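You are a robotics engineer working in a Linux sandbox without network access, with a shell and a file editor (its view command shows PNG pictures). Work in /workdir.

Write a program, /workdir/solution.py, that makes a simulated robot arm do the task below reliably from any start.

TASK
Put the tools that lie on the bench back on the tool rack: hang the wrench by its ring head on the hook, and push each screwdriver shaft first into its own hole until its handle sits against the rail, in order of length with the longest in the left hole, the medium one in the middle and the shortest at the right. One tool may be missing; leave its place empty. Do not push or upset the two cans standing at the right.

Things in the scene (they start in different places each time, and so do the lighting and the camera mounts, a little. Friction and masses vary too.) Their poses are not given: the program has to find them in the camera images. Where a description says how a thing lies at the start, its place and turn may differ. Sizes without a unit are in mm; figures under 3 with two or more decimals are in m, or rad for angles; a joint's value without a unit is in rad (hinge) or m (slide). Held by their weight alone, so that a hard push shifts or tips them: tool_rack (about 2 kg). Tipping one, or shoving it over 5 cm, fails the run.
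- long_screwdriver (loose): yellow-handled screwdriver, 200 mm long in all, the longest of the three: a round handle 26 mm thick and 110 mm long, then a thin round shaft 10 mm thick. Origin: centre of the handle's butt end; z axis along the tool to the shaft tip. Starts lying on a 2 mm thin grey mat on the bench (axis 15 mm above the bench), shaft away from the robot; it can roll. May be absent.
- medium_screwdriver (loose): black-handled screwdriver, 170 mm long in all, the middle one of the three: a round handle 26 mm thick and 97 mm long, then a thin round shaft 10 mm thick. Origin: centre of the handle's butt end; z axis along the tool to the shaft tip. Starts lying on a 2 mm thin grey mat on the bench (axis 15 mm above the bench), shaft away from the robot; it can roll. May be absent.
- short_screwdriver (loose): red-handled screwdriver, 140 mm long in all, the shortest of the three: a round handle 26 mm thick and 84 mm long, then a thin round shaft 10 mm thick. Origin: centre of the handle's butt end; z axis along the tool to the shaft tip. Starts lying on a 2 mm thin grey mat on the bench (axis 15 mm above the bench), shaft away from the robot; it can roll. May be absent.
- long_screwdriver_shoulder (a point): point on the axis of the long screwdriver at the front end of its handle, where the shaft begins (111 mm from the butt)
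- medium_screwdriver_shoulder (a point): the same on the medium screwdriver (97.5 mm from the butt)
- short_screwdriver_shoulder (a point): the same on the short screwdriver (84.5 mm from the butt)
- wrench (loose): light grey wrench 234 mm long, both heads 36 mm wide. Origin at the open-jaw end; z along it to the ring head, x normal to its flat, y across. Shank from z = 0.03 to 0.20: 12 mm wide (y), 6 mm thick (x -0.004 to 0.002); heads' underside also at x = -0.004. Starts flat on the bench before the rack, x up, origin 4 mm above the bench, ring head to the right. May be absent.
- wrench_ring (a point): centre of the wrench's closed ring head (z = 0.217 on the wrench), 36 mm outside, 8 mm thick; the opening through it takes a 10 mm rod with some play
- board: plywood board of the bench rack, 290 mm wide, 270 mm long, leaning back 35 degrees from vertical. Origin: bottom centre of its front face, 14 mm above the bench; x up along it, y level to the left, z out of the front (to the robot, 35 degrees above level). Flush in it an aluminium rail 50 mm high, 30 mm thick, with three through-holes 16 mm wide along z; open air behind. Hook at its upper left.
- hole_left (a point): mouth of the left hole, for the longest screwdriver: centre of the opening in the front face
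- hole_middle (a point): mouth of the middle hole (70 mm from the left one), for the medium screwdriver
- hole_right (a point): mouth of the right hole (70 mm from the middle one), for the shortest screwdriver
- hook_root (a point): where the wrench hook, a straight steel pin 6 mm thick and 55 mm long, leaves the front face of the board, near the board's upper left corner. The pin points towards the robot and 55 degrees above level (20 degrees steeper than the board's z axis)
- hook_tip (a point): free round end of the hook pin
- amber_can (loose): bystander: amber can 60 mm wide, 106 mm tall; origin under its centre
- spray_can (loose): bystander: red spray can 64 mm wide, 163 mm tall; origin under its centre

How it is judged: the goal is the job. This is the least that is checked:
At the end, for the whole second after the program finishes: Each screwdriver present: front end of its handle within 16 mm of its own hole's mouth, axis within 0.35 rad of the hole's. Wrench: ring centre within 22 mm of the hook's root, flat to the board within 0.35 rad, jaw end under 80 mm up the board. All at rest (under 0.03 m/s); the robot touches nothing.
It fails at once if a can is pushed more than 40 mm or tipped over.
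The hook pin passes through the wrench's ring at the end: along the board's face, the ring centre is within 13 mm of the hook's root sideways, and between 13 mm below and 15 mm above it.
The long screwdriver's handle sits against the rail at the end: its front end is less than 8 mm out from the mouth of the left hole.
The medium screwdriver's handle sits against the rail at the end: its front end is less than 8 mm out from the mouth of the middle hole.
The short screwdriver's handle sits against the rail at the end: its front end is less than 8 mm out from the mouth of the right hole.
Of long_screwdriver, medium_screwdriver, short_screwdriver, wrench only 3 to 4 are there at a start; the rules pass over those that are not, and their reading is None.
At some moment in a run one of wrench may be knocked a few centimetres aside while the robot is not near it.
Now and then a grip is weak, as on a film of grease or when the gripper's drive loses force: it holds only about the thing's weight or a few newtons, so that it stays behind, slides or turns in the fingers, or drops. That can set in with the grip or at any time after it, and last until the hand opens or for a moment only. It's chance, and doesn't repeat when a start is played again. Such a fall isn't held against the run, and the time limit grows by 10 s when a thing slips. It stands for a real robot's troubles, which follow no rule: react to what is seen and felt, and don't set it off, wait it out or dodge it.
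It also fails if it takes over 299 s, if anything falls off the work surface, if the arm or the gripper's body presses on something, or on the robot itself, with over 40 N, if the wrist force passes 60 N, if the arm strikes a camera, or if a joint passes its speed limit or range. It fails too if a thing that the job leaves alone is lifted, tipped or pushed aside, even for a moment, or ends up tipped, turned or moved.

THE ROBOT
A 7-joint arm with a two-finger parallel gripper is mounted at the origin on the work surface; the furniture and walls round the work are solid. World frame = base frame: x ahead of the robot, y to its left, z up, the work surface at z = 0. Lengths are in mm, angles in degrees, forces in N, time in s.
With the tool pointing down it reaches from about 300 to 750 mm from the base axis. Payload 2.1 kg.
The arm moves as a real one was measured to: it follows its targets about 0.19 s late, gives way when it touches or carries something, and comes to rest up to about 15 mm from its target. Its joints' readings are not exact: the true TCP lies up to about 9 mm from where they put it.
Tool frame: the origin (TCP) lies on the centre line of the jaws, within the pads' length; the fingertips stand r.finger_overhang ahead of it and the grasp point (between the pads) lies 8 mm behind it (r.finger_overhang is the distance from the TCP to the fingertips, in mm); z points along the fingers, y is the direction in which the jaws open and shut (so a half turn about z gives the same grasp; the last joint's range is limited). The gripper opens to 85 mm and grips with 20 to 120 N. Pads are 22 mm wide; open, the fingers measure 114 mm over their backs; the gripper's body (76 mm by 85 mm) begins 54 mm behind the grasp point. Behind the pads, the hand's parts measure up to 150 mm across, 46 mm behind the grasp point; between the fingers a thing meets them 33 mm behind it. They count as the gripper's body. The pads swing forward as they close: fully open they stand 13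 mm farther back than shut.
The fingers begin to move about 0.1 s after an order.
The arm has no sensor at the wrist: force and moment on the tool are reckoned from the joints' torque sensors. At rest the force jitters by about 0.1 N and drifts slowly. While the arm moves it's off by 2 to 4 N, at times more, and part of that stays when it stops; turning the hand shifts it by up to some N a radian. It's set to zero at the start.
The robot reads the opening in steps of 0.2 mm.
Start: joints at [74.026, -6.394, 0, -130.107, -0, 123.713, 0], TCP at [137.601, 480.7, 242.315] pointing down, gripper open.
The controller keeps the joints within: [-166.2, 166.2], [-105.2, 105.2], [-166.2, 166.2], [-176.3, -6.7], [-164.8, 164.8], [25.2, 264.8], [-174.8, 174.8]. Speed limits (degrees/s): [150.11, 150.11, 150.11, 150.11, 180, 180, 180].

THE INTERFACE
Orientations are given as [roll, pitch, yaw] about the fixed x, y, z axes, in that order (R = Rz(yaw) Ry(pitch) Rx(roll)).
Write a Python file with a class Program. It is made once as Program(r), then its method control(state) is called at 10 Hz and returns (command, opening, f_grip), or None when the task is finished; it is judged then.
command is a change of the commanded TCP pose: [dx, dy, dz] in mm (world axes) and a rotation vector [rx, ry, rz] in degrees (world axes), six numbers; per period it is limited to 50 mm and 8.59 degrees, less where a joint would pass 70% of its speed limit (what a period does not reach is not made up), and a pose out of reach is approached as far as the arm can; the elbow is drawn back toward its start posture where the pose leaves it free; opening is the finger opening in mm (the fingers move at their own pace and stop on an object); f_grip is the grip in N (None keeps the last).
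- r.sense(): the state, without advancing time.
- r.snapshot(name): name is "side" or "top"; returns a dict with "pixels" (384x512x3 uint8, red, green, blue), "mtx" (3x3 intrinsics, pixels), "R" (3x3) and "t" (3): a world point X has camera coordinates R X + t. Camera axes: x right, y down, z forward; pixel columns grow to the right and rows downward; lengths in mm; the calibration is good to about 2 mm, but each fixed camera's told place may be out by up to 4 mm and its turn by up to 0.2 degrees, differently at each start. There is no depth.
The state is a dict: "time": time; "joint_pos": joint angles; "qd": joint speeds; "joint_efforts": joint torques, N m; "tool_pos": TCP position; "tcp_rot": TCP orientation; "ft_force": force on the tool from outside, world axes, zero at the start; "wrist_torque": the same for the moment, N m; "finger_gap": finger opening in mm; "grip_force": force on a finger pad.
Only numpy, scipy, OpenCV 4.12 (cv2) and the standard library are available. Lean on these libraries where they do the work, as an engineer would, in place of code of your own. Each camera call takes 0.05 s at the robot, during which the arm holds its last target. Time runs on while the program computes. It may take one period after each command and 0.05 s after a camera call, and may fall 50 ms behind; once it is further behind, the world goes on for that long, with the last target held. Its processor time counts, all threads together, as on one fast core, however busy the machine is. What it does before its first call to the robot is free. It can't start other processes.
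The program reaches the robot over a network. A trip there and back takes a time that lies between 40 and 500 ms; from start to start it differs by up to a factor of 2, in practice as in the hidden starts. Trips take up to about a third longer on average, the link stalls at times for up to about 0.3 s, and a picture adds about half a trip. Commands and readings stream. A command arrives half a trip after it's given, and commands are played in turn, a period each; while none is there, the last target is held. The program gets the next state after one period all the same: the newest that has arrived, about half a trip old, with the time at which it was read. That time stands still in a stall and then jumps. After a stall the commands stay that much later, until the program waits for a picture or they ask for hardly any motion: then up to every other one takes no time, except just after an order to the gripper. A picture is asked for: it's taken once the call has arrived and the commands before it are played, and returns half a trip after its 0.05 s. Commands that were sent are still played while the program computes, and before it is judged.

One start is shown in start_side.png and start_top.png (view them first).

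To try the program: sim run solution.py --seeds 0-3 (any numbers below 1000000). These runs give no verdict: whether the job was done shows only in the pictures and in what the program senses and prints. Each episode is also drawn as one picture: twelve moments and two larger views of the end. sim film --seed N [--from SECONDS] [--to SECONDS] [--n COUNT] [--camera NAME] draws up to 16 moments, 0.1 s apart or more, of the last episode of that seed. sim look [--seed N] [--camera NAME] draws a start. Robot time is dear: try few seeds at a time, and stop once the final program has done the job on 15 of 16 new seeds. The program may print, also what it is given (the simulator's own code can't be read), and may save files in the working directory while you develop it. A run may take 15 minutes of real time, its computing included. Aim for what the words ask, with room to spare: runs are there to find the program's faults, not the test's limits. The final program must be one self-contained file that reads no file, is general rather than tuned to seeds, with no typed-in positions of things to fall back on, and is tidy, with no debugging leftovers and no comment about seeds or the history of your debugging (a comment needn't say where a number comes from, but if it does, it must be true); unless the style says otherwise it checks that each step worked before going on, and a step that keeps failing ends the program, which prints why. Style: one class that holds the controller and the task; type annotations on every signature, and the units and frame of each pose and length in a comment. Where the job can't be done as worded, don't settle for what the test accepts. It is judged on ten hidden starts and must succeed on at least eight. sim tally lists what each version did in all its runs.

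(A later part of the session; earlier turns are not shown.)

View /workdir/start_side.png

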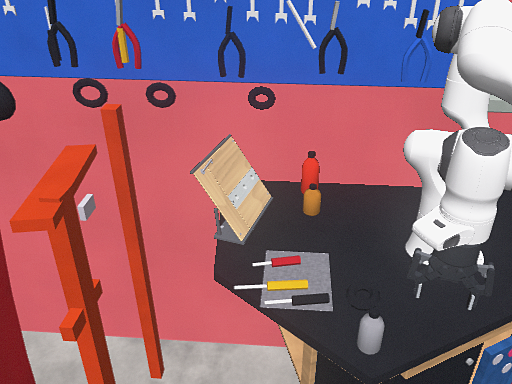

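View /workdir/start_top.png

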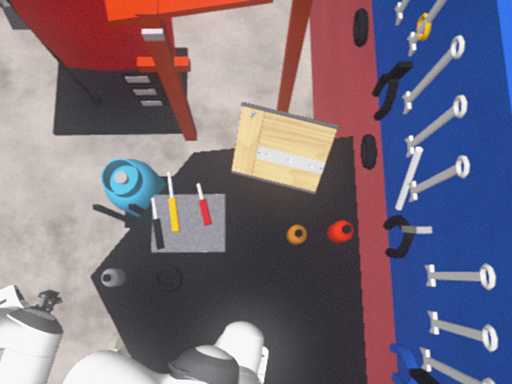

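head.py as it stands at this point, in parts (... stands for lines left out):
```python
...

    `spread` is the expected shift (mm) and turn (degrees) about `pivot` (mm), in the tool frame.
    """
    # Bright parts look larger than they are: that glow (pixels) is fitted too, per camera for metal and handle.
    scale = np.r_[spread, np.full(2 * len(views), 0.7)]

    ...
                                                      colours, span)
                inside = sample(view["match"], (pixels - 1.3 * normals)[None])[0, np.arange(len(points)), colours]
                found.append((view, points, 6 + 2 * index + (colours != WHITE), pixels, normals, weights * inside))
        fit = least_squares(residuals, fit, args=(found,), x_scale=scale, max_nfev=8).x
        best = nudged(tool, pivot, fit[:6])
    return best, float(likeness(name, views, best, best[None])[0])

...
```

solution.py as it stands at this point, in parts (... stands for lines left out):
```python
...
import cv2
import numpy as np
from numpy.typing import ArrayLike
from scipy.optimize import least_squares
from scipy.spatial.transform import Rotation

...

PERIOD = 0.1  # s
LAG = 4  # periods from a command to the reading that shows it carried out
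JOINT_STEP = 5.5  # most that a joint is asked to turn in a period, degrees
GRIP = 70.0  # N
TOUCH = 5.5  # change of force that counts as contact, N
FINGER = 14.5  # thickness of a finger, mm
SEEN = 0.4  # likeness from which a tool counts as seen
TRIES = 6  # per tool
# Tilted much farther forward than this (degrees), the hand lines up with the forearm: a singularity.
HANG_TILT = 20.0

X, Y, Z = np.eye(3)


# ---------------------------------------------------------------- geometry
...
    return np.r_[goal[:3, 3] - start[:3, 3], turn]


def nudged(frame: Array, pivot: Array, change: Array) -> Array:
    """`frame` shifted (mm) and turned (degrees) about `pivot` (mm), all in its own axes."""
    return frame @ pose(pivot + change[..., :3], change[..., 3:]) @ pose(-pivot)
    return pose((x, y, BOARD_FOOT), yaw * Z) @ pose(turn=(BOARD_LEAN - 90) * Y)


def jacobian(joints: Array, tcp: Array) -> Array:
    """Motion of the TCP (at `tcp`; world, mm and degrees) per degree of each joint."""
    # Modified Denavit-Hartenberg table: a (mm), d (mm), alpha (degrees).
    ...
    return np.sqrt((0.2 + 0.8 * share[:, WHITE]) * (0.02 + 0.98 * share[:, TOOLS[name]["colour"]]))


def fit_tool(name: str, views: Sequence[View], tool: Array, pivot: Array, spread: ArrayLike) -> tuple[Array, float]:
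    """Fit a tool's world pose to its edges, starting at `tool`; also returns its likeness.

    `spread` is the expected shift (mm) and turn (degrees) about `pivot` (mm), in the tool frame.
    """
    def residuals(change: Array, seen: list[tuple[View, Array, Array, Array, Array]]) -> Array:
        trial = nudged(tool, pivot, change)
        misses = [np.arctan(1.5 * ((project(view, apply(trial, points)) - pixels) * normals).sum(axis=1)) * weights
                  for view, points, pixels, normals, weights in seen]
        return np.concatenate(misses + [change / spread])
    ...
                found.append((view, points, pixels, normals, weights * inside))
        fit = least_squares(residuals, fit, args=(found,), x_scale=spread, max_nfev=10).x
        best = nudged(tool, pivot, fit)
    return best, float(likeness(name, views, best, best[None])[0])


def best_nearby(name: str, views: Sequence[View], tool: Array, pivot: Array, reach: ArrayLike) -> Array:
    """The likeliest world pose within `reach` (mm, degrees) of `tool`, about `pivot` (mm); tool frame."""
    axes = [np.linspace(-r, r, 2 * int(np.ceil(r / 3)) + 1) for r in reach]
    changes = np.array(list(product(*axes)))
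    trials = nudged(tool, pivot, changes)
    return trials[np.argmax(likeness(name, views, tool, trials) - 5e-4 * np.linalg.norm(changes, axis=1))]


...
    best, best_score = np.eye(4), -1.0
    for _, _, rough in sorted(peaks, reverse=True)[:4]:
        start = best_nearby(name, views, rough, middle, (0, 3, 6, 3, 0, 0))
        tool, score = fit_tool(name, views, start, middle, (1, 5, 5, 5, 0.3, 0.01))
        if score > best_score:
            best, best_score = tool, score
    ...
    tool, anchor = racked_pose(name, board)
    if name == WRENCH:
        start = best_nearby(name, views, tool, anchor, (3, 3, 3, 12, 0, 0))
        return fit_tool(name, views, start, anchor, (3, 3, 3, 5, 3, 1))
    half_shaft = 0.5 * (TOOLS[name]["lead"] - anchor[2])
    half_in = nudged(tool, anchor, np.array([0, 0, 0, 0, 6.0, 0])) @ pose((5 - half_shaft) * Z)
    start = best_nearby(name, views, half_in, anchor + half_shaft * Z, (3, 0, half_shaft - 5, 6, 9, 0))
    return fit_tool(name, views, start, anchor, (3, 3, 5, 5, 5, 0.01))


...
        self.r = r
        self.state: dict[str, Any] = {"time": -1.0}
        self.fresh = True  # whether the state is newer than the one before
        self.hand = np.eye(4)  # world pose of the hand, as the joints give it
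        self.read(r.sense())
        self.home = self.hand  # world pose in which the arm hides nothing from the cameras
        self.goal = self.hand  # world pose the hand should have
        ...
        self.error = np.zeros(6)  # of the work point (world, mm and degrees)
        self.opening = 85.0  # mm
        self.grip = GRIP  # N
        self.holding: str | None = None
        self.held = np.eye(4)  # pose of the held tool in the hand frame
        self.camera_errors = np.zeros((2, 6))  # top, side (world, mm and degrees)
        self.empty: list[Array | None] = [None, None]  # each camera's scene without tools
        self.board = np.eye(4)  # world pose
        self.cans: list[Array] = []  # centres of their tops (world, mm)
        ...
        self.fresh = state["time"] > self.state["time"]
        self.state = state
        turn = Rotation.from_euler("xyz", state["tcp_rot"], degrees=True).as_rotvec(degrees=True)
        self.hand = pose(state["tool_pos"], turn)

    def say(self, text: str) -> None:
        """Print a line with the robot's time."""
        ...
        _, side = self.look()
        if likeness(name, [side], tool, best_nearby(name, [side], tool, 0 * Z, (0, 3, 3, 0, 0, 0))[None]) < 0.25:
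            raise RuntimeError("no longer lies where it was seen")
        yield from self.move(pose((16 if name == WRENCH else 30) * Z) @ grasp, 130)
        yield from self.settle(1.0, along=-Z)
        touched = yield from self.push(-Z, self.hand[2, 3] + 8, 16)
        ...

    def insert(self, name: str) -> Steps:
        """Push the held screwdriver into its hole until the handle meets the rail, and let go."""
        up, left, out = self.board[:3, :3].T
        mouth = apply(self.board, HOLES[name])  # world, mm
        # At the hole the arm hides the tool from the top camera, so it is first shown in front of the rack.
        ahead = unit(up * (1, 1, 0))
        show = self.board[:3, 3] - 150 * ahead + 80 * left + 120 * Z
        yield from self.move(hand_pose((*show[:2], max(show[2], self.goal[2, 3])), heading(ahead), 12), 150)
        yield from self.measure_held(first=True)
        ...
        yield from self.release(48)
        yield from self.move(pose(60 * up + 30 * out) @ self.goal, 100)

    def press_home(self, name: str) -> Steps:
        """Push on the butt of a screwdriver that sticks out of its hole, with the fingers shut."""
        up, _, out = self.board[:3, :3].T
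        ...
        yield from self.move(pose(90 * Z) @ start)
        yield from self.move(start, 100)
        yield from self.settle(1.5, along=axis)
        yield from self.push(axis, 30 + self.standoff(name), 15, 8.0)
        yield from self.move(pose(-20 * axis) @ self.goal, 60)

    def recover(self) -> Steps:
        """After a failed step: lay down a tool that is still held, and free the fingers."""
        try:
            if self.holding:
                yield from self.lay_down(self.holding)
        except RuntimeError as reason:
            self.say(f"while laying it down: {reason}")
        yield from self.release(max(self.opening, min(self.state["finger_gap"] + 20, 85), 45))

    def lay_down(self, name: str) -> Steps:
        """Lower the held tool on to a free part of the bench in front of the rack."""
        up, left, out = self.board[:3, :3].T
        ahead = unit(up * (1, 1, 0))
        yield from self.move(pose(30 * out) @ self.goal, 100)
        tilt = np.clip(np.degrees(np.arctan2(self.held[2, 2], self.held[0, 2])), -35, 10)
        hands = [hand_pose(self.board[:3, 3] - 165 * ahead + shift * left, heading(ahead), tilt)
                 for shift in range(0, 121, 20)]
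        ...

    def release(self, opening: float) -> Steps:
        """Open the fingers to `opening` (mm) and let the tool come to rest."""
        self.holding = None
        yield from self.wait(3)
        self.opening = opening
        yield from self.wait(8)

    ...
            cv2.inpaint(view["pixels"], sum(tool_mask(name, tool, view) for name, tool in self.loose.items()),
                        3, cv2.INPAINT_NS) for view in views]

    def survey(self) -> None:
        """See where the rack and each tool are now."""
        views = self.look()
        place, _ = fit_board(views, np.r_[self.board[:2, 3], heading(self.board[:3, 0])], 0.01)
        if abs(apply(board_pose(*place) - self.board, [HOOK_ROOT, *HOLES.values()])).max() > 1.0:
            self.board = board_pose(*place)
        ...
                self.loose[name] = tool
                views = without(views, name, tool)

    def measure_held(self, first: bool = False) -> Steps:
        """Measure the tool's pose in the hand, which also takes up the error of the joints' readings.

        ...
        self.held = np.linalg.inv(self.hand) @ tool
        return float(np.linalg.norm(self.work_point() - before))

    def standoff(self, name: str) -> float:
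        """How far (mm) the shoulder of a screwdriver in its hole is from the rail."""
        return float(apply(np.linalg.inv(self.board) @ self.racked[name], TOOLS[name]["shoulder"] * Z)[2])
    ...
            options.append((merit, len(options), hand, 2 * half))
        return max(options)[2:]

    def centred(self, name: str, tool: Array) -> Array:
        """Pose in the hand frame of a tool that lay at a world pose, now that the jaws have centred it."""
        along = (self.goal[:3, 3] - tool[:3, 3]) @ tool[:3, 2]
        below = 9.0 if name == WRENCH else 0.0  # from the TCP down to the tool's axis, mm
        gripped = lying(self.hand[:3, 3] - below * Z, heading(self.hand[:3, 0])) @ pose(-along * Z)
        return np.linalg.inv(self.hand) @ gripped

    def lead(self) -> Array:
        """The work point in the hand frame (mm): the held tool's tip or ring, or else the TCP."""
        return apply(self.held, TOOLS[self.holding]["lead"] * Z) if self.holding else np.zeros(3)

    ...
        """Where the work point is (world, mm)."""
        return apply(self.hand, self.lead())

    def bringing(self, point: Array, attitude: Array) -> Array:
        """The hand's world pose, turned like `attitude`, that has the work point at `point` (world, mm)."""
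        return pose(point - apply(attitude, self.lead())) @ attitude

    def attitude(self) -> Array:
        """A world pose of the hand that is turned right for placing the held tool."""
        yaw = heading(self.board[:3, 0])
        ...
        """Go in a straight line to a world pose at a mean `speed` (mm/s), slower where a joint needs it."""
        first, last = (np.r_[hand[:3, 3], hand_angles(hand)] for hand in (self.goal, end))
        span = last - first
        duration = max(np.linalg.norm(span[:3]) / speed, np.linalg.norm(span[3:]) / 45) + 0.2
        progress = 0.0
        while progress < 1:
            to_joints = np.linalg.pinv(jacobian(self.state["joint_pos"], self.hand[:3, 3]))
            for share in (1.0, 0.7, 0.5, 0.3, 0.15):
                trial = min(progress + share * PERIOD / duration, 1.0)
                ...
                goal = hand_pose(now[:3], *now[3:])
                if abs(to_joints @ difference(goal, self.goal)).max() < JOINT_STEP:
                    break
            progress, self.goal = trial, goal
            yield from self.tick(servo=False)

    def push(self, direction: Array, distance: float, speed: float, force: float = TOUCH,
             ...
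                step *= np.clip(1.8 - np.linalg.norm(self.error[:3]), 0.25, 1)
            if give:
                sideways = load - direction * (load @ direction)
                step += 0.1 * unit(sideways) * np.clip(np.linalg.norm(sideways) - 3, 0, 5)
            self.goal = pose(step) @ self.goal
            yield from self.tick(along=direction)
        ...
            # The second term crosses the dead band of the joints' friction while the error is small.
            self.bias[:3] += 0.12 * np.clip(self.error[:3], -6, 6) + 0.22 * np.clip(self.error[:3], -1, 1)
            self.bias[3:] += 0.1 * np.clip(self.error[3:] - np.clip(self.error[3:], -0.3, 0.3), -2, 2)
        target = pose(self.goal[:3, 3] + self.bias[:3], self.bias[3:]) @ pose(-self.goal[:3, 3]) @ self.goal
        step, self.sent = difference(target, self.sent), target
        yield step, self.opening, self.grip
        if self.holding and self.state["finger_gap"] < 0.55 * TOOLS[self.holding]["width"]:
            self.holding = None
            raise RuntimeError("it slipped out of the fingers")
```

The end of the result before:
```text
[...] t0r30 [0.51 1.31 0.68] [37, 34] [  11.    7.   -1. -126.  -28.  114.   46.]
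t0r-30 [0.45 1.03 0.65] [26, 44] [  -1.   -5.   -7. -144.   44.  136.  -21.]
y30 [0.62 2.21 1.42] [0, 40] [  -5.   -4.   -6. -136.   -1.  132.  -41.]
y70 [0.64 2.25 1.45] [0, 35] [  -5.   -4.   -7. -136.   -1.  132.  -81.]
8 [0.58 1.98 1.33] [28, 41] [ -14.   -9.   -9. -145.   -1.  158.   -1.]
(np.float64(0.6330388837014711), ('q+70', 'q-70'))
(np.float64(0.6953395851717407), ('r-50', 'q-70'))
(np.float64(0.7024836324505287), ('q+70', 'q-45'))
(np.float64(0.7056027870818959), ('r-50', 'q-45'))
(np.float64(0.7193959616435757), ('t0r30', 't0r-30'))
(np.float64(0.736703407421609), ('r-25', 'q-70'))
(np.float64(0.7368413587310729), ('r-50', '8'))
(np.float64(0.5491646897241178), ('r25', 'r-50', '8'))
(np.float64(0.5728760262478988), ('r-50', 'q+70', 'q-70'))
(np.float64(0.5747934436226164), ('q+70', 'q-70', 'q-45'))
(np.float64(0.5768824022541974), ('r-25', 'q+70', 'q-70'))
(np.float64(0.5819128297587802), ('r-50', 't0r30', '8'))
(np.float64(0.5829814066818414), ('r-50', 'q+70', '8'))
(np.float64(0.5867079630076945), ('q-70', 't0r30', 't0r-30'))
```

```bash
cd /workdir; cat > ed.py <<'E'
class F:
    def __init__(s,n): s.n=n;s.s=open(n).read()
    def rep(s,a,b):
        assert a in s.s,a
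        s.s=s.s.replace(a,b);s.w()
    def sec(s,a,b,t):
        i=s.s.index(a);j=s.s.index(b,i+1) if b else len(s.s);s.s=s.s[:i]+t+s.s[j:];s.w()
    def w(s): open(s.n,'w').write(s.s)
h=F('head.py');t=F('tail.py');d=F('devtail.py')
E
python3 - <<'E'
from ed import *
h.sec("def fit_tool(","    # Bright parts",'''def fit_tool(name: str, views: Sequence[View], tool: Array, pivot: Array,
             spread: ArrayLike) -> tuple[Array, float, Array]:
    """Fit a tool's world pose to its edges, starting at `tool`.

    `spread` is the expected shift (mm) and turn (degrees) about `pivot` (mm), in the tool frame.
    Returns the pose, its likeness, and the edges' information matrix for those six numbers.
    """
''')
h.rep('''        fit = least_squares(residuals, fit, args=(found,), x_scale=scale, max_nfev=8).x
''','''        result = least_squares(residuals, fit, args=(found,), x_scale=scale, max_nfev=8)
        fit = result.x
''')
h.rep('''    return best, float(likeness(name, views, best, best[None])[0])
''','''    information = np.linalg.inv(np.linalg.inv(result.jac.T @ result.jac)[:6, :6]) - np.diag(scale[:6] ** -2)
    return best, float(likeness(name, views, best, best[None])[0]), information
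''')
h.rep("tool, score = fit_tool(name, views, start, middle","tool, score, _ = fit_tool(name, views, start, middle")
h.rep('''def nudged(''','''def shifted(frame: Array, change: Array) -> Array:
    """`frame` shifted (mm) and turned (degrees) about its origin, in its parent's axes."""
    return pose(frame[:3, 3] + change[:3], change[3:]) @ pose(-frame[:3, 3]) @ frame


def nudged(''')
h.rep('''TOUCH = 5.5  # change of force that counts as contact, N
''','''BENCH_TOUCH = 5.0  # change of force that counts as contact with the bench, N
RACK_TOUCH = 2.0  # the same for the rack, which starts to slide at about 4 N
''')
h.rep('''X, Y, Z = np.eye(3)
''','''# Standard deviations of what the cameras' sight of a held tool is used to estimate.
ARM_SPREAD = [0.25] * 4 + [0.5] * 3 + [2.5, 2.5, 1.5]  # joint offsets (degrees), the cameras' world offset (mm)
GRASP_SPREAD = np.array([4, 0.3, 5, 0.3, 3, 1.5])  # a new grasp, in the tool frame (mm, degrees)
SLIP_SPREAD = np.array([6, 0, 10, 0, 8, 0])  # a slip between the pads, likewise

X, Y, Z = np.eye(3)
''')
t.rep("(3, 3, 3, 5, 3, 1))","(3, 3, 3, 5, 3, 1))[:2]")
t.rep("(3, 3, 5, 5, 5, 0.01))","(3, 3, 5, 5, 5, 0.01))[:2]")
t.rep('''        self.hand = np.eye(4)  # world pose of the hand, as the joints give it
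''','''        self.offsets = np.zeros(len(ARM_SPREAD))  # the arm's calibration, see ARM_SPREAD
        self.covariance = np.diag(np.r_[ARM_SPREAD, GRASP_SPREAD] ** 2)  # of the offsets and of self.held
        self.jacobian = np.zeros((6, 7))
        self.correction = np.zeros(6)  # what the offsets add to the hand's reading (world, mm and degrees)
        self.hand = np.eye(4)  # world pose of the hand, corrected
''')
t.rep('''        self.holding: str | None = None
''','''        self.holding: str | None = None
        self.engaged = False  # whether the held tool is on its hook or in its hole
        self.weak = 0  # periods for which the grip has been weak
''')
t.rep('''        self.hand = pose(state["tool_pos"], turn)
''','''        self.jacobian = jacobian(state["joint_pos"], state["tool_pos"])
        self.correction = self.jacobian @ self.offsets[:7] + np.r_[self.offsets[7:], 0, 0, 0]
        self.hand = shifted(pose(state["tool_pos"], turn), self.correction)
''')
t.sec("        yield from self.move(pose((16 if","    def press_home",'''        yield from self.move(pose((22 if name == WRENCH else 36) * Z) @ grasp, 130)
        yield from self.settle(2.0, along=-Z)
        touched = yield from self.push(-Z, self.hand[2, 3] + 8, 18, BENCH_TOUCH)
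        if not touched or self.hand[2, 3] > 22:
            raise RuntimeError("the fingers did not come down on the bench beside it")
        # The pads swing forward as they close, so they need a little room.
        self.goal = pose((2.0 if name == WRENCH else 5.0) * Z) @ self.goal
        yield from self.wait(3)
        self.opening = 0.0
        yield from self.wait(9)
        if not -6 < self.state["finger_gap"] - TOOLS[name]["width"] < 4:
            raise RuntimeError(f"the fingers closed to {self.state['finger_gap']:.0f} mm")
        self.take_hold(name, tool)
        yield from self.move(pose(45 * Z) @ self.goal, 50)
        if self.near_cans(tool):
            yield from self.move(pose(150 * Z) @ self.goal, 130)

    def hang(self) -> Steps:
        """Thread the wrench's ring on the hook, slide it to the root and let go."""
        axis = self.board[:3, :3] @ HOOK_AXIS
        tip = apply(self.board, HOOK_ROOT) + HOOK_LENGTH * axis  # world, mm
        ahead = unit(self.board[:3, 0] * (1, 1, 0))
        yield from self.move(self.bringing(tip - 190 * ahead - 30 * Z, self.attitude()), 150)
        yield from self.measure_held()
        yield from self.move(self.bringing(tip + 35 * axis, self.attitude()), 130)
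        yield from self.thread(tip, axis, RING_INNER - 4)
        yield from self.push(-axis, self.height_over(tip, axis) + HOOK_LENGTH - 13, 18, 1.5 * RACK_TOUCH, give=True)
        yield from self.release(36)
        yield from self.move(pose(-70 * self.goal[:3, 2]) @ self.goal, 100)

    def insert(self, name: str) -> Steps:
        """Push the held screwdriver into its hole until the handle meets the rail, and let go."""
        up, _, out = self.board[:3, :3].T
        mouth = apply(self.board, HOLES[name])  # world, mm
        yield from self.show()
        yield from self.move(self.bringing(mouth + 50 * out + 55 * up, self.attitude()), 150)
        yield from self.move(self.bringing(mouth + 45 * out, self.attitude()), 100)
        yield from self.thread(mouth, out, HOLE_RADIUS - SHAFT_RADIUS)
        seat = mouth - (TOOLS[name]["lead"] - TOOLS[name]["shoulder"]) * out  # of the tip (world, mm)
        for force in (1.3 * RACK_TOUCH, 1.6 * RACK_TOUCH, 2 * RACK_TOUCH):
            yield from self.push(-out, self.height_over(seat, out) - 16, 24, force, give=True)
            left = self.height_over(seat, out)
            yield from self.push(-out, left - 1, 12, force, free=left - 4, give=True)
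            yield from self.measure_held(at_rack=True)
            if self.height_over(seat, out) < 3 or not self.hand_clears_board():
                break
        yield from self.release(48)
        yield from self.move(pose(60 * up + 30 * out) @ self.goal, 100)

    def show(self) -> Steps:
        """Show the held screwdriver to both cameras, since at the hole the arm hides it from the top one.

        Seeing it with the wrist turned in several ways calibrates the joints; later ones need fewer views.
        """
        ahead = unit(self.board[:3, 0] * (1, 1, 0))
        spot = self.board[:3, 3] - 140 * ahead + 120 * self.board[:3, 1] + 115 * Z  # world, mm
        if self.goal[2, 3] > spot[2]:
            yield from self.move(hand_pose((*spot[:2], self.goal[2, 3]), heading(ahead)), 150)
        turns = [(12, 0, 0), (0, 30, 0), (-29, 0, 70), (-29, 0, -60)]  # tilt, roll, spin about the fingers
        if self.racked.keys() - {WRENCH}:
            del turns[1:3]
        for tilt, roll, spin in turns:
            yield from self.move(hand_pose(spot, heading(ahead), tilt, roll) @ pose(turn=spin * Z), 150)
            yield from self.measure_held()
            self.check_grasp()

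    def thread(self, entry: Array, out: Array, play: float) -> Steps:
        """Get the work point 12 mm past `entry` (world, mm), against `out` (world), with `play` (mm) to spare.

        Each touch that stops it rules out a spot; the next try goes to the likeliest that is left.
        """
        across = np.array([np.cross(self.board[:3, 1], out), self.board[:3, 1]])  # world: up, left
        spots = np.array(list(product(np.linspace(-3.5 * play, 3.5 * play, 29), repeat=2)))  # mm along these
        fits = np.linalg.norm(spots[:, None] - spots, axis=2) < 0.75 * play
        belief = np.exp(-0.5 * ((spots / (0.7 * play, play)) ** 2).sum(axis=1))
        for _ in range(7):
            yield from self.line_up(entry + spots[np.argmax(fits @ belief)] @ across + 28 * out, -out)
            height = self.height_over(entry, out)
            yield from self.push(-out, height + 9, 13, RACK_TOUCH, free=height - 6)
            tried = across @ (self.work_point() - entry)
            self.engaged = self.height_over(entry, out) < -6
            if self.engaged:
                yield from self.measure_held(at_rack=True)
                if self.height_over(entry, out) < -6:
                    return
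            self.engaged = False
            self.say(f"{self.holding}: stopped at the entry, {self.height_over(entry, out):.1f} mm out")
            if self.height_over(entry, out) < 8:
                belief[np.linalg.norm(spots - tried, axis=1) < 0.75 * play] *= 0.05
            yield from self.move(pose(32 * out) @ self.goal, 60)
        raise RuntimeError("it does not go in")

''')
h.rep("HOLES = {","HOLE_RADIUS = 8.0\nHOLES = {")
t.rep("yield from self.push(axis, 30 + self.standoff(name), 15, 8.0)","yield from self.push(axis, 19 + self.standoff(name), 14, 1.5 * RACK_TOUCH)")
t.rep('''        up, left, out = self.board[:3, :3].T
        ahead = unit(up * (1, 1, 0))
        yield from self.move(pose(30 * out) @ self.goal, 100)
''','''        up, left, out = self.board[:3, :3].T
        ahead = unit(up * (1, 1, 0))
        way_out, clear = (self.board[:3, :3] @ HOOK_AXIS, 85) if name == WRENCH else (out, 30)  # world; mm off the board
        yield from self.move(pose(max(clear - self.height_over(self.board[:3, 3], out), 0) * way_out) @ self.goal, 60)
''')
t.rep('''        self.holding = None
        yield from self.wait(3)
''','''        self.holding, self.engaged = None, False
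        yield from self.wait(2)
''')
t.sec("    def measure_held(","    def standoff",'''    def measure_held(self, at_rack: bool = False) -> Steps:
        """Find the held tool in the pictures; True if it has slipped. `at_rack` also checks the rack's place."""
        name = self.holding
        yield from self.come_to_rest()
        views = self.look()
        if at_rack:
            place, _ = fit_board(views[1:], board_place(self.board), 0.01)
            if abs(apply(board_pose(*place) - self.board, HOLES.get(name, HOOK_ROOT)) @ self.board[:3, 2]) > 5:
                raise RuntimeError("the rack has moved")
            if name != WRENCH:
                views = views[1:]
        pivot = np.linalg.inv(self.held)[2, 3] * Z  # the gripped point (tool frame, mm)
        spread = (6, 5, 8, 1.5, 6, 2 if name == WRENCH else 0.01)
        near = best_nearby(name, views, self.hand @ self.held, pivot,
                           (3, 0, 3, 0, 0, 0) if at_rack else (9, 9, 9, 0, 0, 0))
        fit = fit_tool(name, views, near, pivot, spread)
        # A weak grip lets the tool slide along its length and turn between the pads.
        far = best_nearby(name, views, fit[0], pivot, (3, 0, 45, 0, 90, 0))
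        if abs(difference(far, fit[0])).max() > 4:
            other = fit_tool(name, views, far, pivot, spread)
            if other[1] > fit[1] + 0.05:
                fit = other
        tool, score, information = fit
        if score < 0.75 * SEEN:
            raise RuntimeError("not seen in the fingers")
        return self.learn(tool, pivot, information)

    def learn(self, tool: Array, pivot: Array, information: Array) -> bool:
        """Kalman update of the arm's offsets and the grasp from a sighting; True if the tool has slipped.

        `tool` is the world pose seen, `information` its weight about `pivot` (tool frame, mm).
        """
        slipped = False
        while True:
            expected = self.hand @ self.held @ pose(pivot)
            surprise = difference(np.linalg.inv(expected) @ tool @ pose(pivot), np.eye(4))
            by_offsets = np.c_[jacobian(self.state["joint_pos"], expected[:3, 3]), np.eye(6, 3)]
            effect = np.c_[np.kron(np.eye(2), expected[:3, :3].T) @ by_offsets, np.eye(6)]
            self.covariance[-6:, -6:] += np.diag((SLIP_SPREAD * (1 if slipped else 0.02)) ** 2)
            weight = information @ np.linalg.inv(np.eye(6) + effect @ self.covariance @ effect.T @ information)
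            if slipped or surprise @ weight @ surprise < 30:
                break
            slipped, self.held = True, nudged(self.held, pivot, surprise * (SLIP_SPREAD > 0))
        gain = self.covariance @ effect.T @ weight
        self.covariance -= gain @ effect @ self.covariance
        self.offsets += gain[:-6] @ surprise
        self.held = nudged(self.held, pivot, gain[-6:] @ surprise)
        self.read(self.state)
        if slipped:
            self.say(f"{self.holding}: seems to have moved in the fingers")
        return slipped

''')
t.rep("np.r_[self.board[:2, 3], heading(self.board[:3, 0])]","board_place(self.board)")
h.rep("def jacobian(",'''def board_place(board: Array) -> Array:
    """The x, y (world, mm) and yaw of a world pose of the board."""
    return np.r_[board[:2, 3], heading(board[:3, 0])]


def jacobian(''')
h.rep('''    trials = nudged(tool, pivot, changes)
''','''    trials = nudged(tool, pivot, changes * (0, 0, 0, 1, 1, 1)) @ pose(changes[:, :3], 0 * changes[:, 3:])
''')
t.sec("    def centred(","    def lead(",'''    def take_hold(self, name: str, tool: Array) -> None:
        """Note the grasp of a tool that lay at a world pose, now that the jaws have centred it."""
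        along = (self.hand[:3, 3] - tool[:3, 3]) @ tool[:3, 2]
        below = 7.0 if name == WRENCH else 0.0  # from the TCP down to the tool's axis, mm
        gripped = lying(self.hand[:3, 3] - below * Z, heading(self.hand[:3, 0]))
        pitch = np.degrees(np.arcsin(gripped[:3, 2] @ self.hand[:3, 2]))
        square = np.linalg.inv(hand_pose((0, 0, below), 0, pitch)) @ lying((-along, 0, 0), 0)
        self.holding, self.held, self.weak = name, square, 0
        self.covariance = block_diag(self.covariance[:-6, :-6], np.diag(GRASP_SPREAD**2))

''')
t.rep('''        gripped = lying(self.hand[:3, 3] - below * Z, heading(self.hand[:3, 0]))
        pitch = np.degrees(np.arcsin(gripped[:3, 2] @ self.hand[:3, 2]))
        square = np.linalg.inv(hand_pose((0, 0, below), 0, pitch)) @ lying((-along, 0, 0), 0)
        self.holding, self.held, self.weak = name, square, 0
''','''        self.held = np.linalg.inv(hand_pose(below * Z, 0, hand_angles(self.hand)[1])) @ lying(-along * X, 0)
        self.holding, self.weak = name, 0
''')
h.rep("from scipy.optimize","from scipy.linalg import block_diag\nfrom scipy.optimize")
t.rep("    def bringing(",'''    def height_over(self, point: Array, direction: Array) -> float:
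        """How far (mm) the work point is from `point` (world, mm) along `direction` (world)."""
        return float((self.work_point() - point) @ direction)

    def bringing(''')
t.sec("    def attitude(","    def move(",'''    def droop(self) -> float:
        """Degrees by which the held tool's axis is turned from the hand's x towards the fingertips."""
        return float(np.degrees(np.arctan2(self.held[2, 2], self.held[0, 2])))

    def hand_clears_board(self) -> bool:
        """Whether the gripper and the flange stay off the board with the held handle against the rail."""
        handle = apply(self.held, TOOLS[self.holding]["shoulder"] * Z) @ self.held[:3, 2]  # ahead of the TCP, mm
        lean = np.sin(np.radians(self.droop()))
        return handle > 20 and handle + 62 * lean > 40 and handle + 160 * lean > 48

    def check_grasp(self) -> None:
        """Fail if the held tool cannot be placed as it now sits in the fingers."""
        if self.holding == WRENCH:
            usable = -35 < self.droop() < 8 and 50 < self.lead()[0] < 160
        else:
            usable = self.droop() < 40 and self.hand_clears_board()
        if not usable:
            raise RuntimeError("it has slipped too far in the fingers")

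    def attitude(self) -> Array:
        """A world pose of the hand that is turned right for placing the held tool."""
        self.check_grasp()
        yaw = heading(self.board[:3, 0])
        if self.holding == WRENCH:
            return hand_pose((0, 0, 0), yaw, HANG_TILT)
        return hand_pose((0, 0, 0), yaw, self.droop() - BOARD_LEAN)

    # ------------------------------------------------------------ moving

    def line_up(self, point: Array, direction: Array) -> Steps:
        """Bring the work point to `point` (world, mm) by sight, ready to go along `direction` (world)."""
        yield from self.move(self.bringing(point, self.attitude()), 50)
        for _ in range(3):
            slipped = yield from self.measure_held(at_rack=True)
            yield from self.move(self.bringing(point, self.attitude()), 50)
            if not slipped:
                yield from self.settle(2.0, along=direction)
                return
        raise RuntimeError("it keeps moving in the fingers")

''')
t.rep('np.linalg.pinv(jacobian(self.state["joint_pos"], self.hand[:3, 3]))','np.linalg.pinv(self.jacobian)')
t.rep("np.linalg.norm(span[3:]) / 45)","np.linalg.norm(span[3:]) / 50)")
h.rep("JOINT_STEP = 5.5","JOINT_STEP = 7.0")
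t.rep('''            progress, self.goal = trial, goal
''','''            # The friction that the bias made up for belongs to the place that is being left.
            self.bias *= np.exp(-np.linalg.norm(difference(goal, self.goal)) / 60)
            progress, self.goal = trial, goal
''')
t.sec("    def push(","            if give:",'''    def push(self, direction: Array, distance: float, speed: float, force: float,
             free: float = 6.0, give: bool = False) -> Steps:
        """Advance `distance` (mm) along `direction` (world) at `speed` (mm/s); True if `force` (N) stopped it.

        The force's zero is taken in motion over the first `free` mm, where no contact is expected and
        the limit is a little higher. With `give` the hand yields to sideways forces.
        """
        start, goal_start = self.work_point(), self.goal[:3, 3]
        forces = deque([self.state["ft_force"]] * 12, maxlen=12)
        zero, touched = forces[0], False
        while (gone := self.height_over(start, direction)) < distance:
            if self.fresh:
                forces.append(self.state["ft_force"])
            if 1 < gone < free:
                zero = np.median(forces, axis=0)
            load = 0.5 * (forces[-1] + forces[-2]) - zero
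            behind = (self.goal[:3, 3] - goal_start) @ direction - gone
            touched = -load @ direction > force + (gone < free) or behind > 20 + 0.4 * speed
            if touched:
                break
            step = speed * PERIOD * direction * self.fresh
''')
t.rep("np.linalg.norm(sideways) - 3, 0, 5)","np.linalg.norm(sideways) - 1.5, 0, 4)")
t.rep("target = pose(self.goal[:3, 3] + self.bias[:3], self.bias[3:]) @ pose(-self.goal[:3, 3]) @ self.goal","target = shifted(self.goal, self.bias - self.correction)")
t.sec("        if self.holding and self.state",None,'''        if self.holding:
            self.feel_grip()

    def feel_grip(self) -> None:
        """Fail when the tool is gone, or once when the grip stays weak while the rack does not bear the tool."""
        if self.state["finger_gap"] < 0.35 * TOOLS[self.holding]["width"]:
            self.holding = None
            raise RuntimeError("it slipped out of the fingers")
        self.weak = self.weak + 1 if self.state["grip_force"] < 0.25 * self.grip else 0
        if self.weak == 10 and not self.engaged:
            raise RuntimeError("the grip is weak")
''')
d.sec("    def measure_held","    def survey",'''    def learn(s,tool,pivot,I):
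        e=s.hand@s.held;p=s.work_point();z=difference(np.linalg.inv(e@pose(pivot))@tool@pose(pivot),np.eye(4))
        m=super().learn(tool,pivot,I)
        r=difference(np.linalg.inv(s.hand@s.held@pose(pivot))@tool@pose(pivot),np.eye(4))
        s.looks[-1].update(tools={s.holding:s.hand@s.held},prior=e)
        tgt=HOLES.get(s.holding,HOOK_ROOT+55*HOOK_AXIS)
        s.say(f'  meas {_SC[-1]} dtip {e[:3,:3].T@(s.work_point()-p)} chi {z@I@z:.0f}>{r@I@r:.0f} droop {s.droop():.1f} at {apply(np.linalg.inv(s.board),s.work_point())-tgt} f {s.state["grip_force"]:.0f}'); return m
''')
d.rep("dB {abs","q {s.offsets} dB {abs")
E
cat > go.sh <<'E'
cat head.py tail.py > solution.py; cat solution.py devtail.py > dev.py
sim run dev.py --seeds $1 > out.txt; grep -v FILE out.txt | grep -v "${2:-zzz}"; cat out.txt >> all.txt
awk '/^seed [0-9]+:/{s=$2; sub(":","",s)} /FILE/{system("mv " $2 " data/run" s ".pkl")}' out.txt
E
time bash go.sh 5-6
```

```text
seed 5: ran (204.05 s, 14.62 s of it while the program computed)
  peaks (forces smoothed over 0.04 s; joint_speed as a share of its limit): {'wrist_N': 9.42, 'joint_speed': 0.42}
  printed:
      0.0 s  On the bench: wrench, short screwdriver, medium screwdriver, long screwdriver.
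     16.8 s    meas 0.93 dtip [-0.2  0.9  6.6] chi 175>0 droop -22.6 at [-134.4   -1.1  130.4] f 68
     19.9 s    meas 0.85 dtip [ 0.1 -2.7 -0.8] chi 100>2 droop -23.0 at [ 3.1  0.1 27.7] f 69
     25.5 s    meas 0.79 dtip [0.  0.  0.2] chi 2>1 droop -22.9 at [ -4.3  -0.  -12.9] f 69
     32.9 s    survey [0.94, 0.06, 0.08, 0.06] q [ 0.1 -0.1  0.3 -0.1  0.5 -0.3  0.1  0.8 -2.4  0.2] dB 0.0 wre[243.4 105.6   6.5]0d | lon[360. 178.]6d sho[404. 117.]-7d med[360. 234.]7d
     46.0 s    meas 0.9 dtip [3.4 0.  0.4] chi 66>0 droop 5.6 at [-28.8 229.4 104.8] f 69
     48.8 s    meas 0.77 dtip [-0.7 -2.5 -0.3] chi 15>1 droop 5.3 at [-46.  226.1 100.1] f 69
     52.5 s    meas 0.59 dtip [-0.6  0.3 -0.7] chi 4>0 droop 5.4 at [-98.  132.2 143.8] f 69
     56.9 s    meas 0.67 dtip [-0.8  0.  -0.4] chi 13>5 droop 5.9 at [-96.5 309.4 129.8] f 69
     61.6 s    meas 0.93 dtip [-0.4 -0.6  0.3] chi 5>1 droop 6.0 at [-5.3  4.4 32.6] f 69
     67.1 s    meas 0.64 dtip [ 0.5  0.2 -0. ] chi 9>6 droop 5.9 at [  0.5  -0.4 -15.4] f 69
     70.6 s    meas 0.57 dtip [ 0.8 -0.   0.1] chi 18>13 droop 5.6 at [ -0.1  -0.3 -54.4] f 69
     77.0 s    survey [0.94, 0.4, 0.1, 0.06] q [ 0.2 -0.3  0.2 -0.   0.7 -0.6 -0.   0.4 -2.1  0.8] dB 0.0 wre[243.  106.1   6.7]0d sho[ 102.5 -104.8    1.9]13d | lon[360. 178.]6d med[360. 234.]7d
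     90.1 s    meas 0.76 dtip [2.  0.3 0.4] chi 19>0 droop 5.2 at [-20.6 158.5  90.1] f 69
     93.6 s    meas 0.48 dtip [-1.2 -0.   0.2] chi 15>1 droop 5.7 at [-98.1 255.5 119.1] f 69
     97.7 s    meas 0.75 dtip [0.4 0.1 0.4] chi 3>1 droop 5.5 at [-4.9  3.1 32.4] f 69
    102.1 s  medium screwdriver: stopped at the entry, 0.9 mm out
    103.8 s    meas 0.76 dtip [ 0.  -0.1  0.3] chi 3>1 droop 5.3 at [ 0.9 -2.5 23.3] f 69
    107.7 s  medium screwdriver: stopped at the entry, 0.7 mm out
    109.5 s    meas 0.72 dtip [0.3 0.  0.3] chi 3>2 droop 5.2 at [-0.1  4.1 24.2] f 69
    113.4 s  medium screwdriver: stopped at the entry, 0.6 mm out
    115.1 s    meas 0.73 dtip [0.3 0.  0. ] chi 1>1 droop 5.1 at [ 2.4  0.7 23. ] f 69
    120.0 s  medium screwdriver: seems to have moved in the fingers
    120.0 s    meas 0.65 dtip [-18.8  -0.    0.6] chi 505>0 droop 12.3 at [-15.9  -0.7 -15.2] f 69
    123.8 s  medium screwdriver: seems to have moved in the fingers
    123.8 s    meas 0.69 dtip [17.7  0.  -2.6] chi 281>0 droop 5.1 at [  1.3  -1.7 -72.1] f 69
    130.0 s    survey [0.94, 0.4, 0.38, 0.06] q [ 0.3 -0.2  0.3  0.   0.7 -0.6  0.2 -0.2 -2.5  0.4] dB 0.0 wre[243.  106.1   6.7]0d sho[ 102.6 -104.7    1.9]13d | lon[360. 178.]6d
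    130.0 s  medium screwdriver: not in sight
    133.1 s    survey [0.94, 0.4, 0.38, 0.06] q [ 0.3 -0.2  0.3  0.   0.7 -0.6  0.2 -0.2 -2.5  0.4] dB 0.0 wre[243.  106.1   6.8]0d sho[ 102.7 -104.8    1.8]13d | lon[360. 178.]6d
    133.1 s  medium screwdriver: not in sight
    135.9 s    survey [0.94, 0.4, 0.38, 0.06] q [ 0.3 -0.2  0.3  0.   0.7 -0.6  0.2 -0.2 -2.5  0.4] dB 0.0 wre[243.  106.1   6.7]0d sho[ 102.6 -104.7    1.9]13d | lon[360. 178.]6d
    135.9 s  medium screwdriver: not in sight
    138.7 s    survey [0.94, 0.4, 0.38, 0.06] q [ 0.3 -0.2  0.3  0.   0.7 -0.6  0.2 -0.2 -2.5  0.4] dB 0.0 wre[243.1 106.    6.6]0d sho[ 102.6 -104.7    1.9]13d | lon[360. 178.]6d
    138.7 s  medium screwdriver: not in sight
    141.6 s    survey [0.94, 0.4, 0.38, 0.06] q [ 0.3 -0.2  0.3  0.   0.7 -0.6  0.2 -0.2 -2.5  0.4] dB 0.0 wre[243.  106.    6.7]0d sho[ 102.6 -104.9    1.8]13d | lon[360. 178.]6d
    141.6 s  medium screwdriver: not in sight
    144.5 s    survey [0.94, 0.4, 0.38, 0.06] q [ 0.3 -0.2  0.3  0.   0.7 -0.6  0.2 -0.2 -2.5  0.4] dB 0.0 wre[243.  106.1   6.7]0d sho[ 102.6 -104.9    1.9]13d | lon[360. 178.]6d med[ 635. -179.]159d
    157.4 s    meas 0.9 dtip [-3.8  0.2  0.4] chi 157>0 droop 6.1 at [-15.   88.9  74.7] f 70
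    160.9 s    meas 0.63 dtip [-0.3 -2.3  0.3] chi 48>13 droop 6.6 at [-103.7  199.5  112.6] f 70
    164.8 s    meas 0.79 dtip [1.1 0.2 0.3] chi 21>7 droop 5.9 at [-5.1  1.9 32.4] f 70
    168.7 s  long screwdriver: stopped at the entry, 2.0 mm out
    170.1 s    meas 0.74 dtip [0.4 0.  0.3] chi 6>3 droop 5.6 at [ 1.4  2.3 24.2] f 70
    175.3 s    meas 0.65 dtip [0.2 0.  0.1] chi 1>0 droop 5.6 at [  2.4   0.5 -15.3] f 70
    180.1 s    meas 0.52 dtip [ 0.   0.  -0.1] chi 1>1 droop 5.5 at [ -0.3   0.8 -87.3] f 70
    186.5 s    survey [0.94, 0.4, 0.37, 0.39] q [ 0.3 -0.2  0.2  0.1  0.8 -0.9 -0.  -0.1 -2.3  0.4] dB 0.5 wre[242.9 105.6   6.8]0d sho[ 102.  -104.8    2.7]13d | med[ 634. -179.]159d
    186.5 s  long screwdriver: not in sight
    189.6 s    survey [0.94, 0.4, 0.37, 0.39] q [ 0.3 -0.2  0.2  0.1  0.8 -0.9 -0.  -0.1 -2.3  0.4] dB 0.0 wre[242.9 105.6   6.7]0d sho[ 102.1 -104.9    2.7]13d | 
    189.6 s  long screwdriver: not in sight
    192.4 s    survey [0.94, 0.41, 0.37, 0.39] q [ 0.3 -0.2  0.2  0.1  0.8 -0.9 -0.  -0.1 -2.3  0.4] dB 0.0 wre[243.  105.6   6.7]0d sho[ 102.1 -104.9    2.8]13d | 
    192.4 s  long screwdriver: not in sight
    195.5 s    survey [0.94, 0.4, 0.37, 0.39] q [ 0.3 -0.2  0.2  0.1  0.8 -0.9 -0.  -0.1 -2.3  0.4] dB 0.0 wre[242.9 105.6   6.7]0d sho[ 102.  -104.9    2.8]13d | med[ 634. -179.]159d
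    195.5 s  long screwdriver: not in sight
    198.4 s    survey [0.94, 0.4, 0.38, 0.39] q [ 0.3 -0.2  0.2  0.1  0.8 -0.9 -0.  -0.1 -2.3  0.4] dB 0.0 wre[242.8 105.6   6.7]0d sho[ 102.  -105.     2.8]13d | med[ 634. -179.]159d
    198.4 s  long screwdriver: not in sight
    201.3 s    survey [0.94, 0.4, 0.38, 0.39] q [ 0.3 -0.2  0.2  0.1  0.8 -0.9 -0.  -0.1 -2.3  0.4] dB 0.0 wre[242.9 105.6   6.7]0d sho[ 102.1 -104.9    2.7]13d | med[ 634. -179.]159d
    Stopped: not in place after 6 tries: medium screwdriver, long screwdriver.
seed 6: ran (211.38 s, 16.96 s of it while the program computed)
  peaks (forces smoothed over 0.04 s; joint_speed as a share of its limit): {'wrist_N': 11.12, 'joint_speed': 0.41}
  printed:
      0.0 s  On the bench: wrench, short screwdriver, medium screwdriver, long screwdriver.
     17.4 s    meas 0.95 dtip [-1.9  0.3  2.9] chi 144>0 droop -23.0 at [-138.6   -1.   129.5] f 68
     20.6 s    meas 0.88 dtip [ 1.8 -2.9  0.5] chi 99>3 droop -23.1 at [ 4.1  0.6 29. ] f 69
     26.1 s    meas 0.86 dtip [ 0.4 -0.4  0. ] chi 6>2 droop -23.1 at [ -4.5   0.4 -13. ] f 68
     33.4 s    survey [0.95, 0.06, 0.07, 0.06] q [ 0.2 -0.5  0.4 -0.   0.4 -0.4  0.1  0.1 -2.1 -0.5] dB 0.0 wre[243.1 106.    7. ]5d | lon[370. 192.]10d sho[342. 245.]9d med[385. 103.]24d
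     46.9 s    meas 0.91 dtip [-0.2  1.4  1.8] chi 30>1 droop 5.7 at [-33.6 226.5 102.1] f 69
     50.0 s    meas 0.78 dtip [ 0.6 -0.9  0.5] chi 7>1 droop 5.1 at [-45.4 225.3  96.3] f 69
     53.9 s    meas 0.73 dtip [-1.9  1.1  0.9] chi 37>1 droop 5.5 at [-100.6  128.8  143.6] f 69
     58.3 s    meas 0.72 dtip [-0.1 -0.3  0. ] chi 3>0 droop 5.5 at [-97.1 313.  127.1] f 69
     62.7 s    meas 0.93 dtip [-0.4 -0.2  0.2] chi 7>1 droop 5.4 at [-5.2  4.6 32.5] f 69
     68.0 s    meas 0.64 dtip [ 0.6  0.1 -0.3] chi 28>13 droop 5.7 at [  0.7  -0.5 -14.9] f 69
     71.0 s    meas 0.69 dtip [ 1.  -0.3  0.2] chi 21>13 droop 5.3 at [  0.3  -0.2 -54.9] f 69
     77.4 s    survey [0.95, 0.39, 0.08, 0.06] q [ 0.2 -0.6  0.3 -0.2  0.9 -0.3  0.  -0.8 -1.8 -1. ] dB 0.0 wre[243.  106.1   6.9]5d | lon[370. 192.]10d med[385. 103.]24d
     77.4 s  short screwdriver: not in sight
     80.6 s    survey [0.95, 0.4, 0.07, 0.06] q [ 0.2 -0.6  0.3 -0.2  0.9 -0.3  0.  -0.8 -1.8 -1. ] dB 0.0 wre[243.1 106.1   7. ]5d sho[ 102.9 -105.3    5.7]11d | lon[370. 192.]10d med[385. 103.]24d
     94.1 s    survey [0.95, 0.41, 0.12, 0.06] q [ 0.2 -0.6  0.3 -0.2  0.9 -0.3  0.  -0.8 -1.8 -1. ] dB 0.8 wre[242.3 106.1   6.8]5d sho[ 102.  -104.9    3. ]11d | lon[370. 192.]10d med[385. 103.]24d
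    107.5 s    meas 0.79 dtip [ 0.6 -0.2  0.4] chi 3>0 droop 5.3 at [-20.4 159.8  89.4] f 69
    111.0 s    meas 0.5 dtip [-0.4 -0.6  1.1] chi 9>2 droop 5.9 at [-99.  255.2 120.1] f 69
    115.1 s    meas 0.82 dtip [ 0.6  0.  -0. ] chi 4>1 droop 5.5 at [-4.7  3.6 32.8] f 69
    119.4 s  medium screwdriver: stopped at the entry, 1.5 mm out
    120.9 s    meas 0.61 dtip [ 0.2 -0.1  0.5] chi 6>3 droop 5.4 at [ 0.8 -0.9 24.9] f 69
    126.2 s  medium screwdriver: seems to have moved in the fingers
    126.2 s    meas 0.7 dtip [-17.7   0.    0.2] chi 730>0 droop 12.1 at [-16.7  -2.5 -13.7] f 69
    130.0 s  medium screwdriver: seems to have moved in the fingers
    130.0 s    meas 0.63 dtip [17.8 -0.3 -0.8] chi 465>5 droop 4.7 at [ -0.3  -1.7 -72.7] f 69
    136.3 s    survey [0.95, 0.41, 0.39, 0.06] q [ 0.2 -0.6  0.3 -0.1  1.  -0.4 -0.1 -1.  -1.7 -1.6] dB 0.0 wre[242.3 106.1   6.9]5d sho[ 101.7 -105.1    2.5]13d | lon[370. 192.]10d
    136.3 s  medium screwdriver: not in sight
    139.3 s    survey [0.94, 0.41, 0.39, 0.06] q [ 0.2 -0.6  0.3 -0.1  1.  -0.4 -0.1 -1.  -1.7 -1.6] dB 0.0 wre[242.3 106.1   6.9]5d sho[ 101.7 -105.2    2.6]13d | lon[370. 192.]10d
    139.3 s  medium screwdriver: not in sight
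    142.1 s    survey [0.94, 0.4, 0.4, 0.06] q [ 0.2 -0.6  0.3 -0.1  1.  -0.4 -0.1 -1.  -1.7 -1.6] dB 0.0 wre[242.4 106.2   6.9]5d sho[ 101.6 -105.2    2.7]12d | lon[370. 192.]10d
    142.1 s  medium screwdriver: not in sight
    144.9 s    survey [0.94, 0.4, 0.4, 0.06] q [ 0.2 -0.6  0.3 -0.1  1.  -0.4 -0.1 -1.  -1.7 -1.6] dB 0.0 wre[242.4 106.2   6.9]5d sho[ 101.6 -105.2    2.6]12d med[101.6 -34.6   4.1]13d | lon[370. 192.]10d
    157.6 s    meas 0.91 dtip [3.5 0.4 2.1] chi 77>0 droop 3.9 at [-6.4 89.  76.5] f 69
    161.0 s    meas 0.68 dtip [-0.4 -0.1 -0.5] chi 6>1 droop 4.0 at [-96.8 199.7 110.6] f 69
    165.2 s    meas 0.88 dtip [0.7 0.1 0.1] chi 8>2 droop 3.7 at [-4.8  2.7 32.4] f 69
    169.4 s  long screwdriver: stopped at the entry, 1.2 mm out
    171.0 s    meas 0.78 dtip [ 0.3 -0.1  0.1] chi 3>2 droop 3.6 at [ 2.   4.  22.3] f 69
    176.2 s  long screwdriver: seems to have moved in the fingers
    176.2 s    meas 0.67 dtip [-19.   -0.5   1.8] chi 732>7 droop 9.8 at [-18.    3.  -17.4] f 69
    180.6 s  long screwdriver: seems to have moved in the fingers
    180.6 s    meas 0.5 dtip [18.  -0.  -3.7] chi 121>0 droop 3.7 at [ -0.5   2.5 -87.5] f 69
    187.1 s    survey [0.95, 0.41, 0.38, 0.44] q [ 0.2 -0.6  0.3 -0.1  1.  -0.5 -0.2 -1.1 -2.3 -1.8] dB 0.0 wre[242.3 106.2   6.9]5d sho[ 101.7 -105.2    2.7]13d lon[101.7  34.8   5.2]12d | 
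    187.1 s  medium screwdriver: not in sight
    189.6 s    survey [0.95, 0.41, 0.39, 0.37] q [ 0.2 -0.6  0.3 -0.1  1.  -0.5 -0.2 -1.1 -2.3 -1.8] dB 0.0 wre[242.3 106.1   6.8]5d sho[ 101.5 -105.2    2.6]12d | 
    189.6 s  medium screwdriver: not in sight
    192.3 s    survey [0.95, 0.4, 0.39, 0.37] q [ 0.2 -0.6  0.3 -0.1  1.  -0.5 -0.2 -1.1 -2.3 -1.8] dB 0.0 wre[242.4 106.2   6.9]5d sho[ 101.6 -105.3    2.5]12d | 
    192.3 s  long screwdriver: not in sight
    195.1 s    survey [0.94, 0.4, 0.39, 0.36] q [ 0.2 -0.6  0.3 -0.1  1.  -0.5 -0.2 -1.1 -2.3 -1.8] dB 0.0 wre[242.4 106.2   6.9]5d sho[ 101.7 -105.2    2.6]13d | 
    195.1 s  long screwdriver: not in sight
    198.0 s    survey [0.94, 0.4, 0.39, 0.36] q [ 0.2 -0.6  0.3 -0.1  1.  -0.5 -0.2 -1.1 -2.3 -1.8] dB 0.0 wre[242.3 106.1   6.9]5d sho[ 101.6 -105.2    2.6]12d | 
    198.0 s  long screwdriver: not in sight
    200.8 s    survey [0.94, 0.4, 0.39, 0.36] q [ 0.2 -0.6  0.3 -0.1  1.  -0.5 -0.2 -1.1 -2.3 -1.8] dB 0.0 wre[242.4 106.1   6.9]5d sho[ 101.6 -105.2    2.6]12d | 
    200.8 s  long screwdriver: not in sight
    203.5 s    survey [0.94, 0.4, 0.46, 0.37] q [ 0.2 -0.6  0.3 -0.1  1.  -0.5 -0.2 -1.1 -2.3 -1.8] dB 0.0 wre[242.3 106.1   6.9]5d med[101.7 -34.5   3.9]13d | 
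    203.5 s  short screwdriver: not in sight
    206.3 s    survey [0.94, 0.4, 0.39, 0.37] q [ 0.2 -0.6  0.3 -0.1  1.  -0.5 -0.2 -1.1 -2.3 -1.8] dB 0.0 wre[242.3 106.2   6.9]5d sho[ 101.6 -105.2    2.5]12d | 
    206.3 s  long screwdriver: not in sight
    209.0 s    survey [0.94, 0.4, 0.4, 0.37] q [ 0.2 -0.6  0.3 -0.1  1.  -0.5 -0.2 -1.1 -2.3 -1.8] dB 0.0 wre[242.3 106.2   6.9]5d sho[ 102.1 -105.1    2.8]13d med[102.  -34.6   4.9]13d | 
    Stopped: not in place after 6 tries: long screwdriver.
seed 5 drawn, picture: /workdir/pics/film_21_5.png
seed 6 drawn, picture: /workdir/pics/film_21_6.png
2 run

real	6m26.137s
user	0m0.044s
sys	0m0.025s
```

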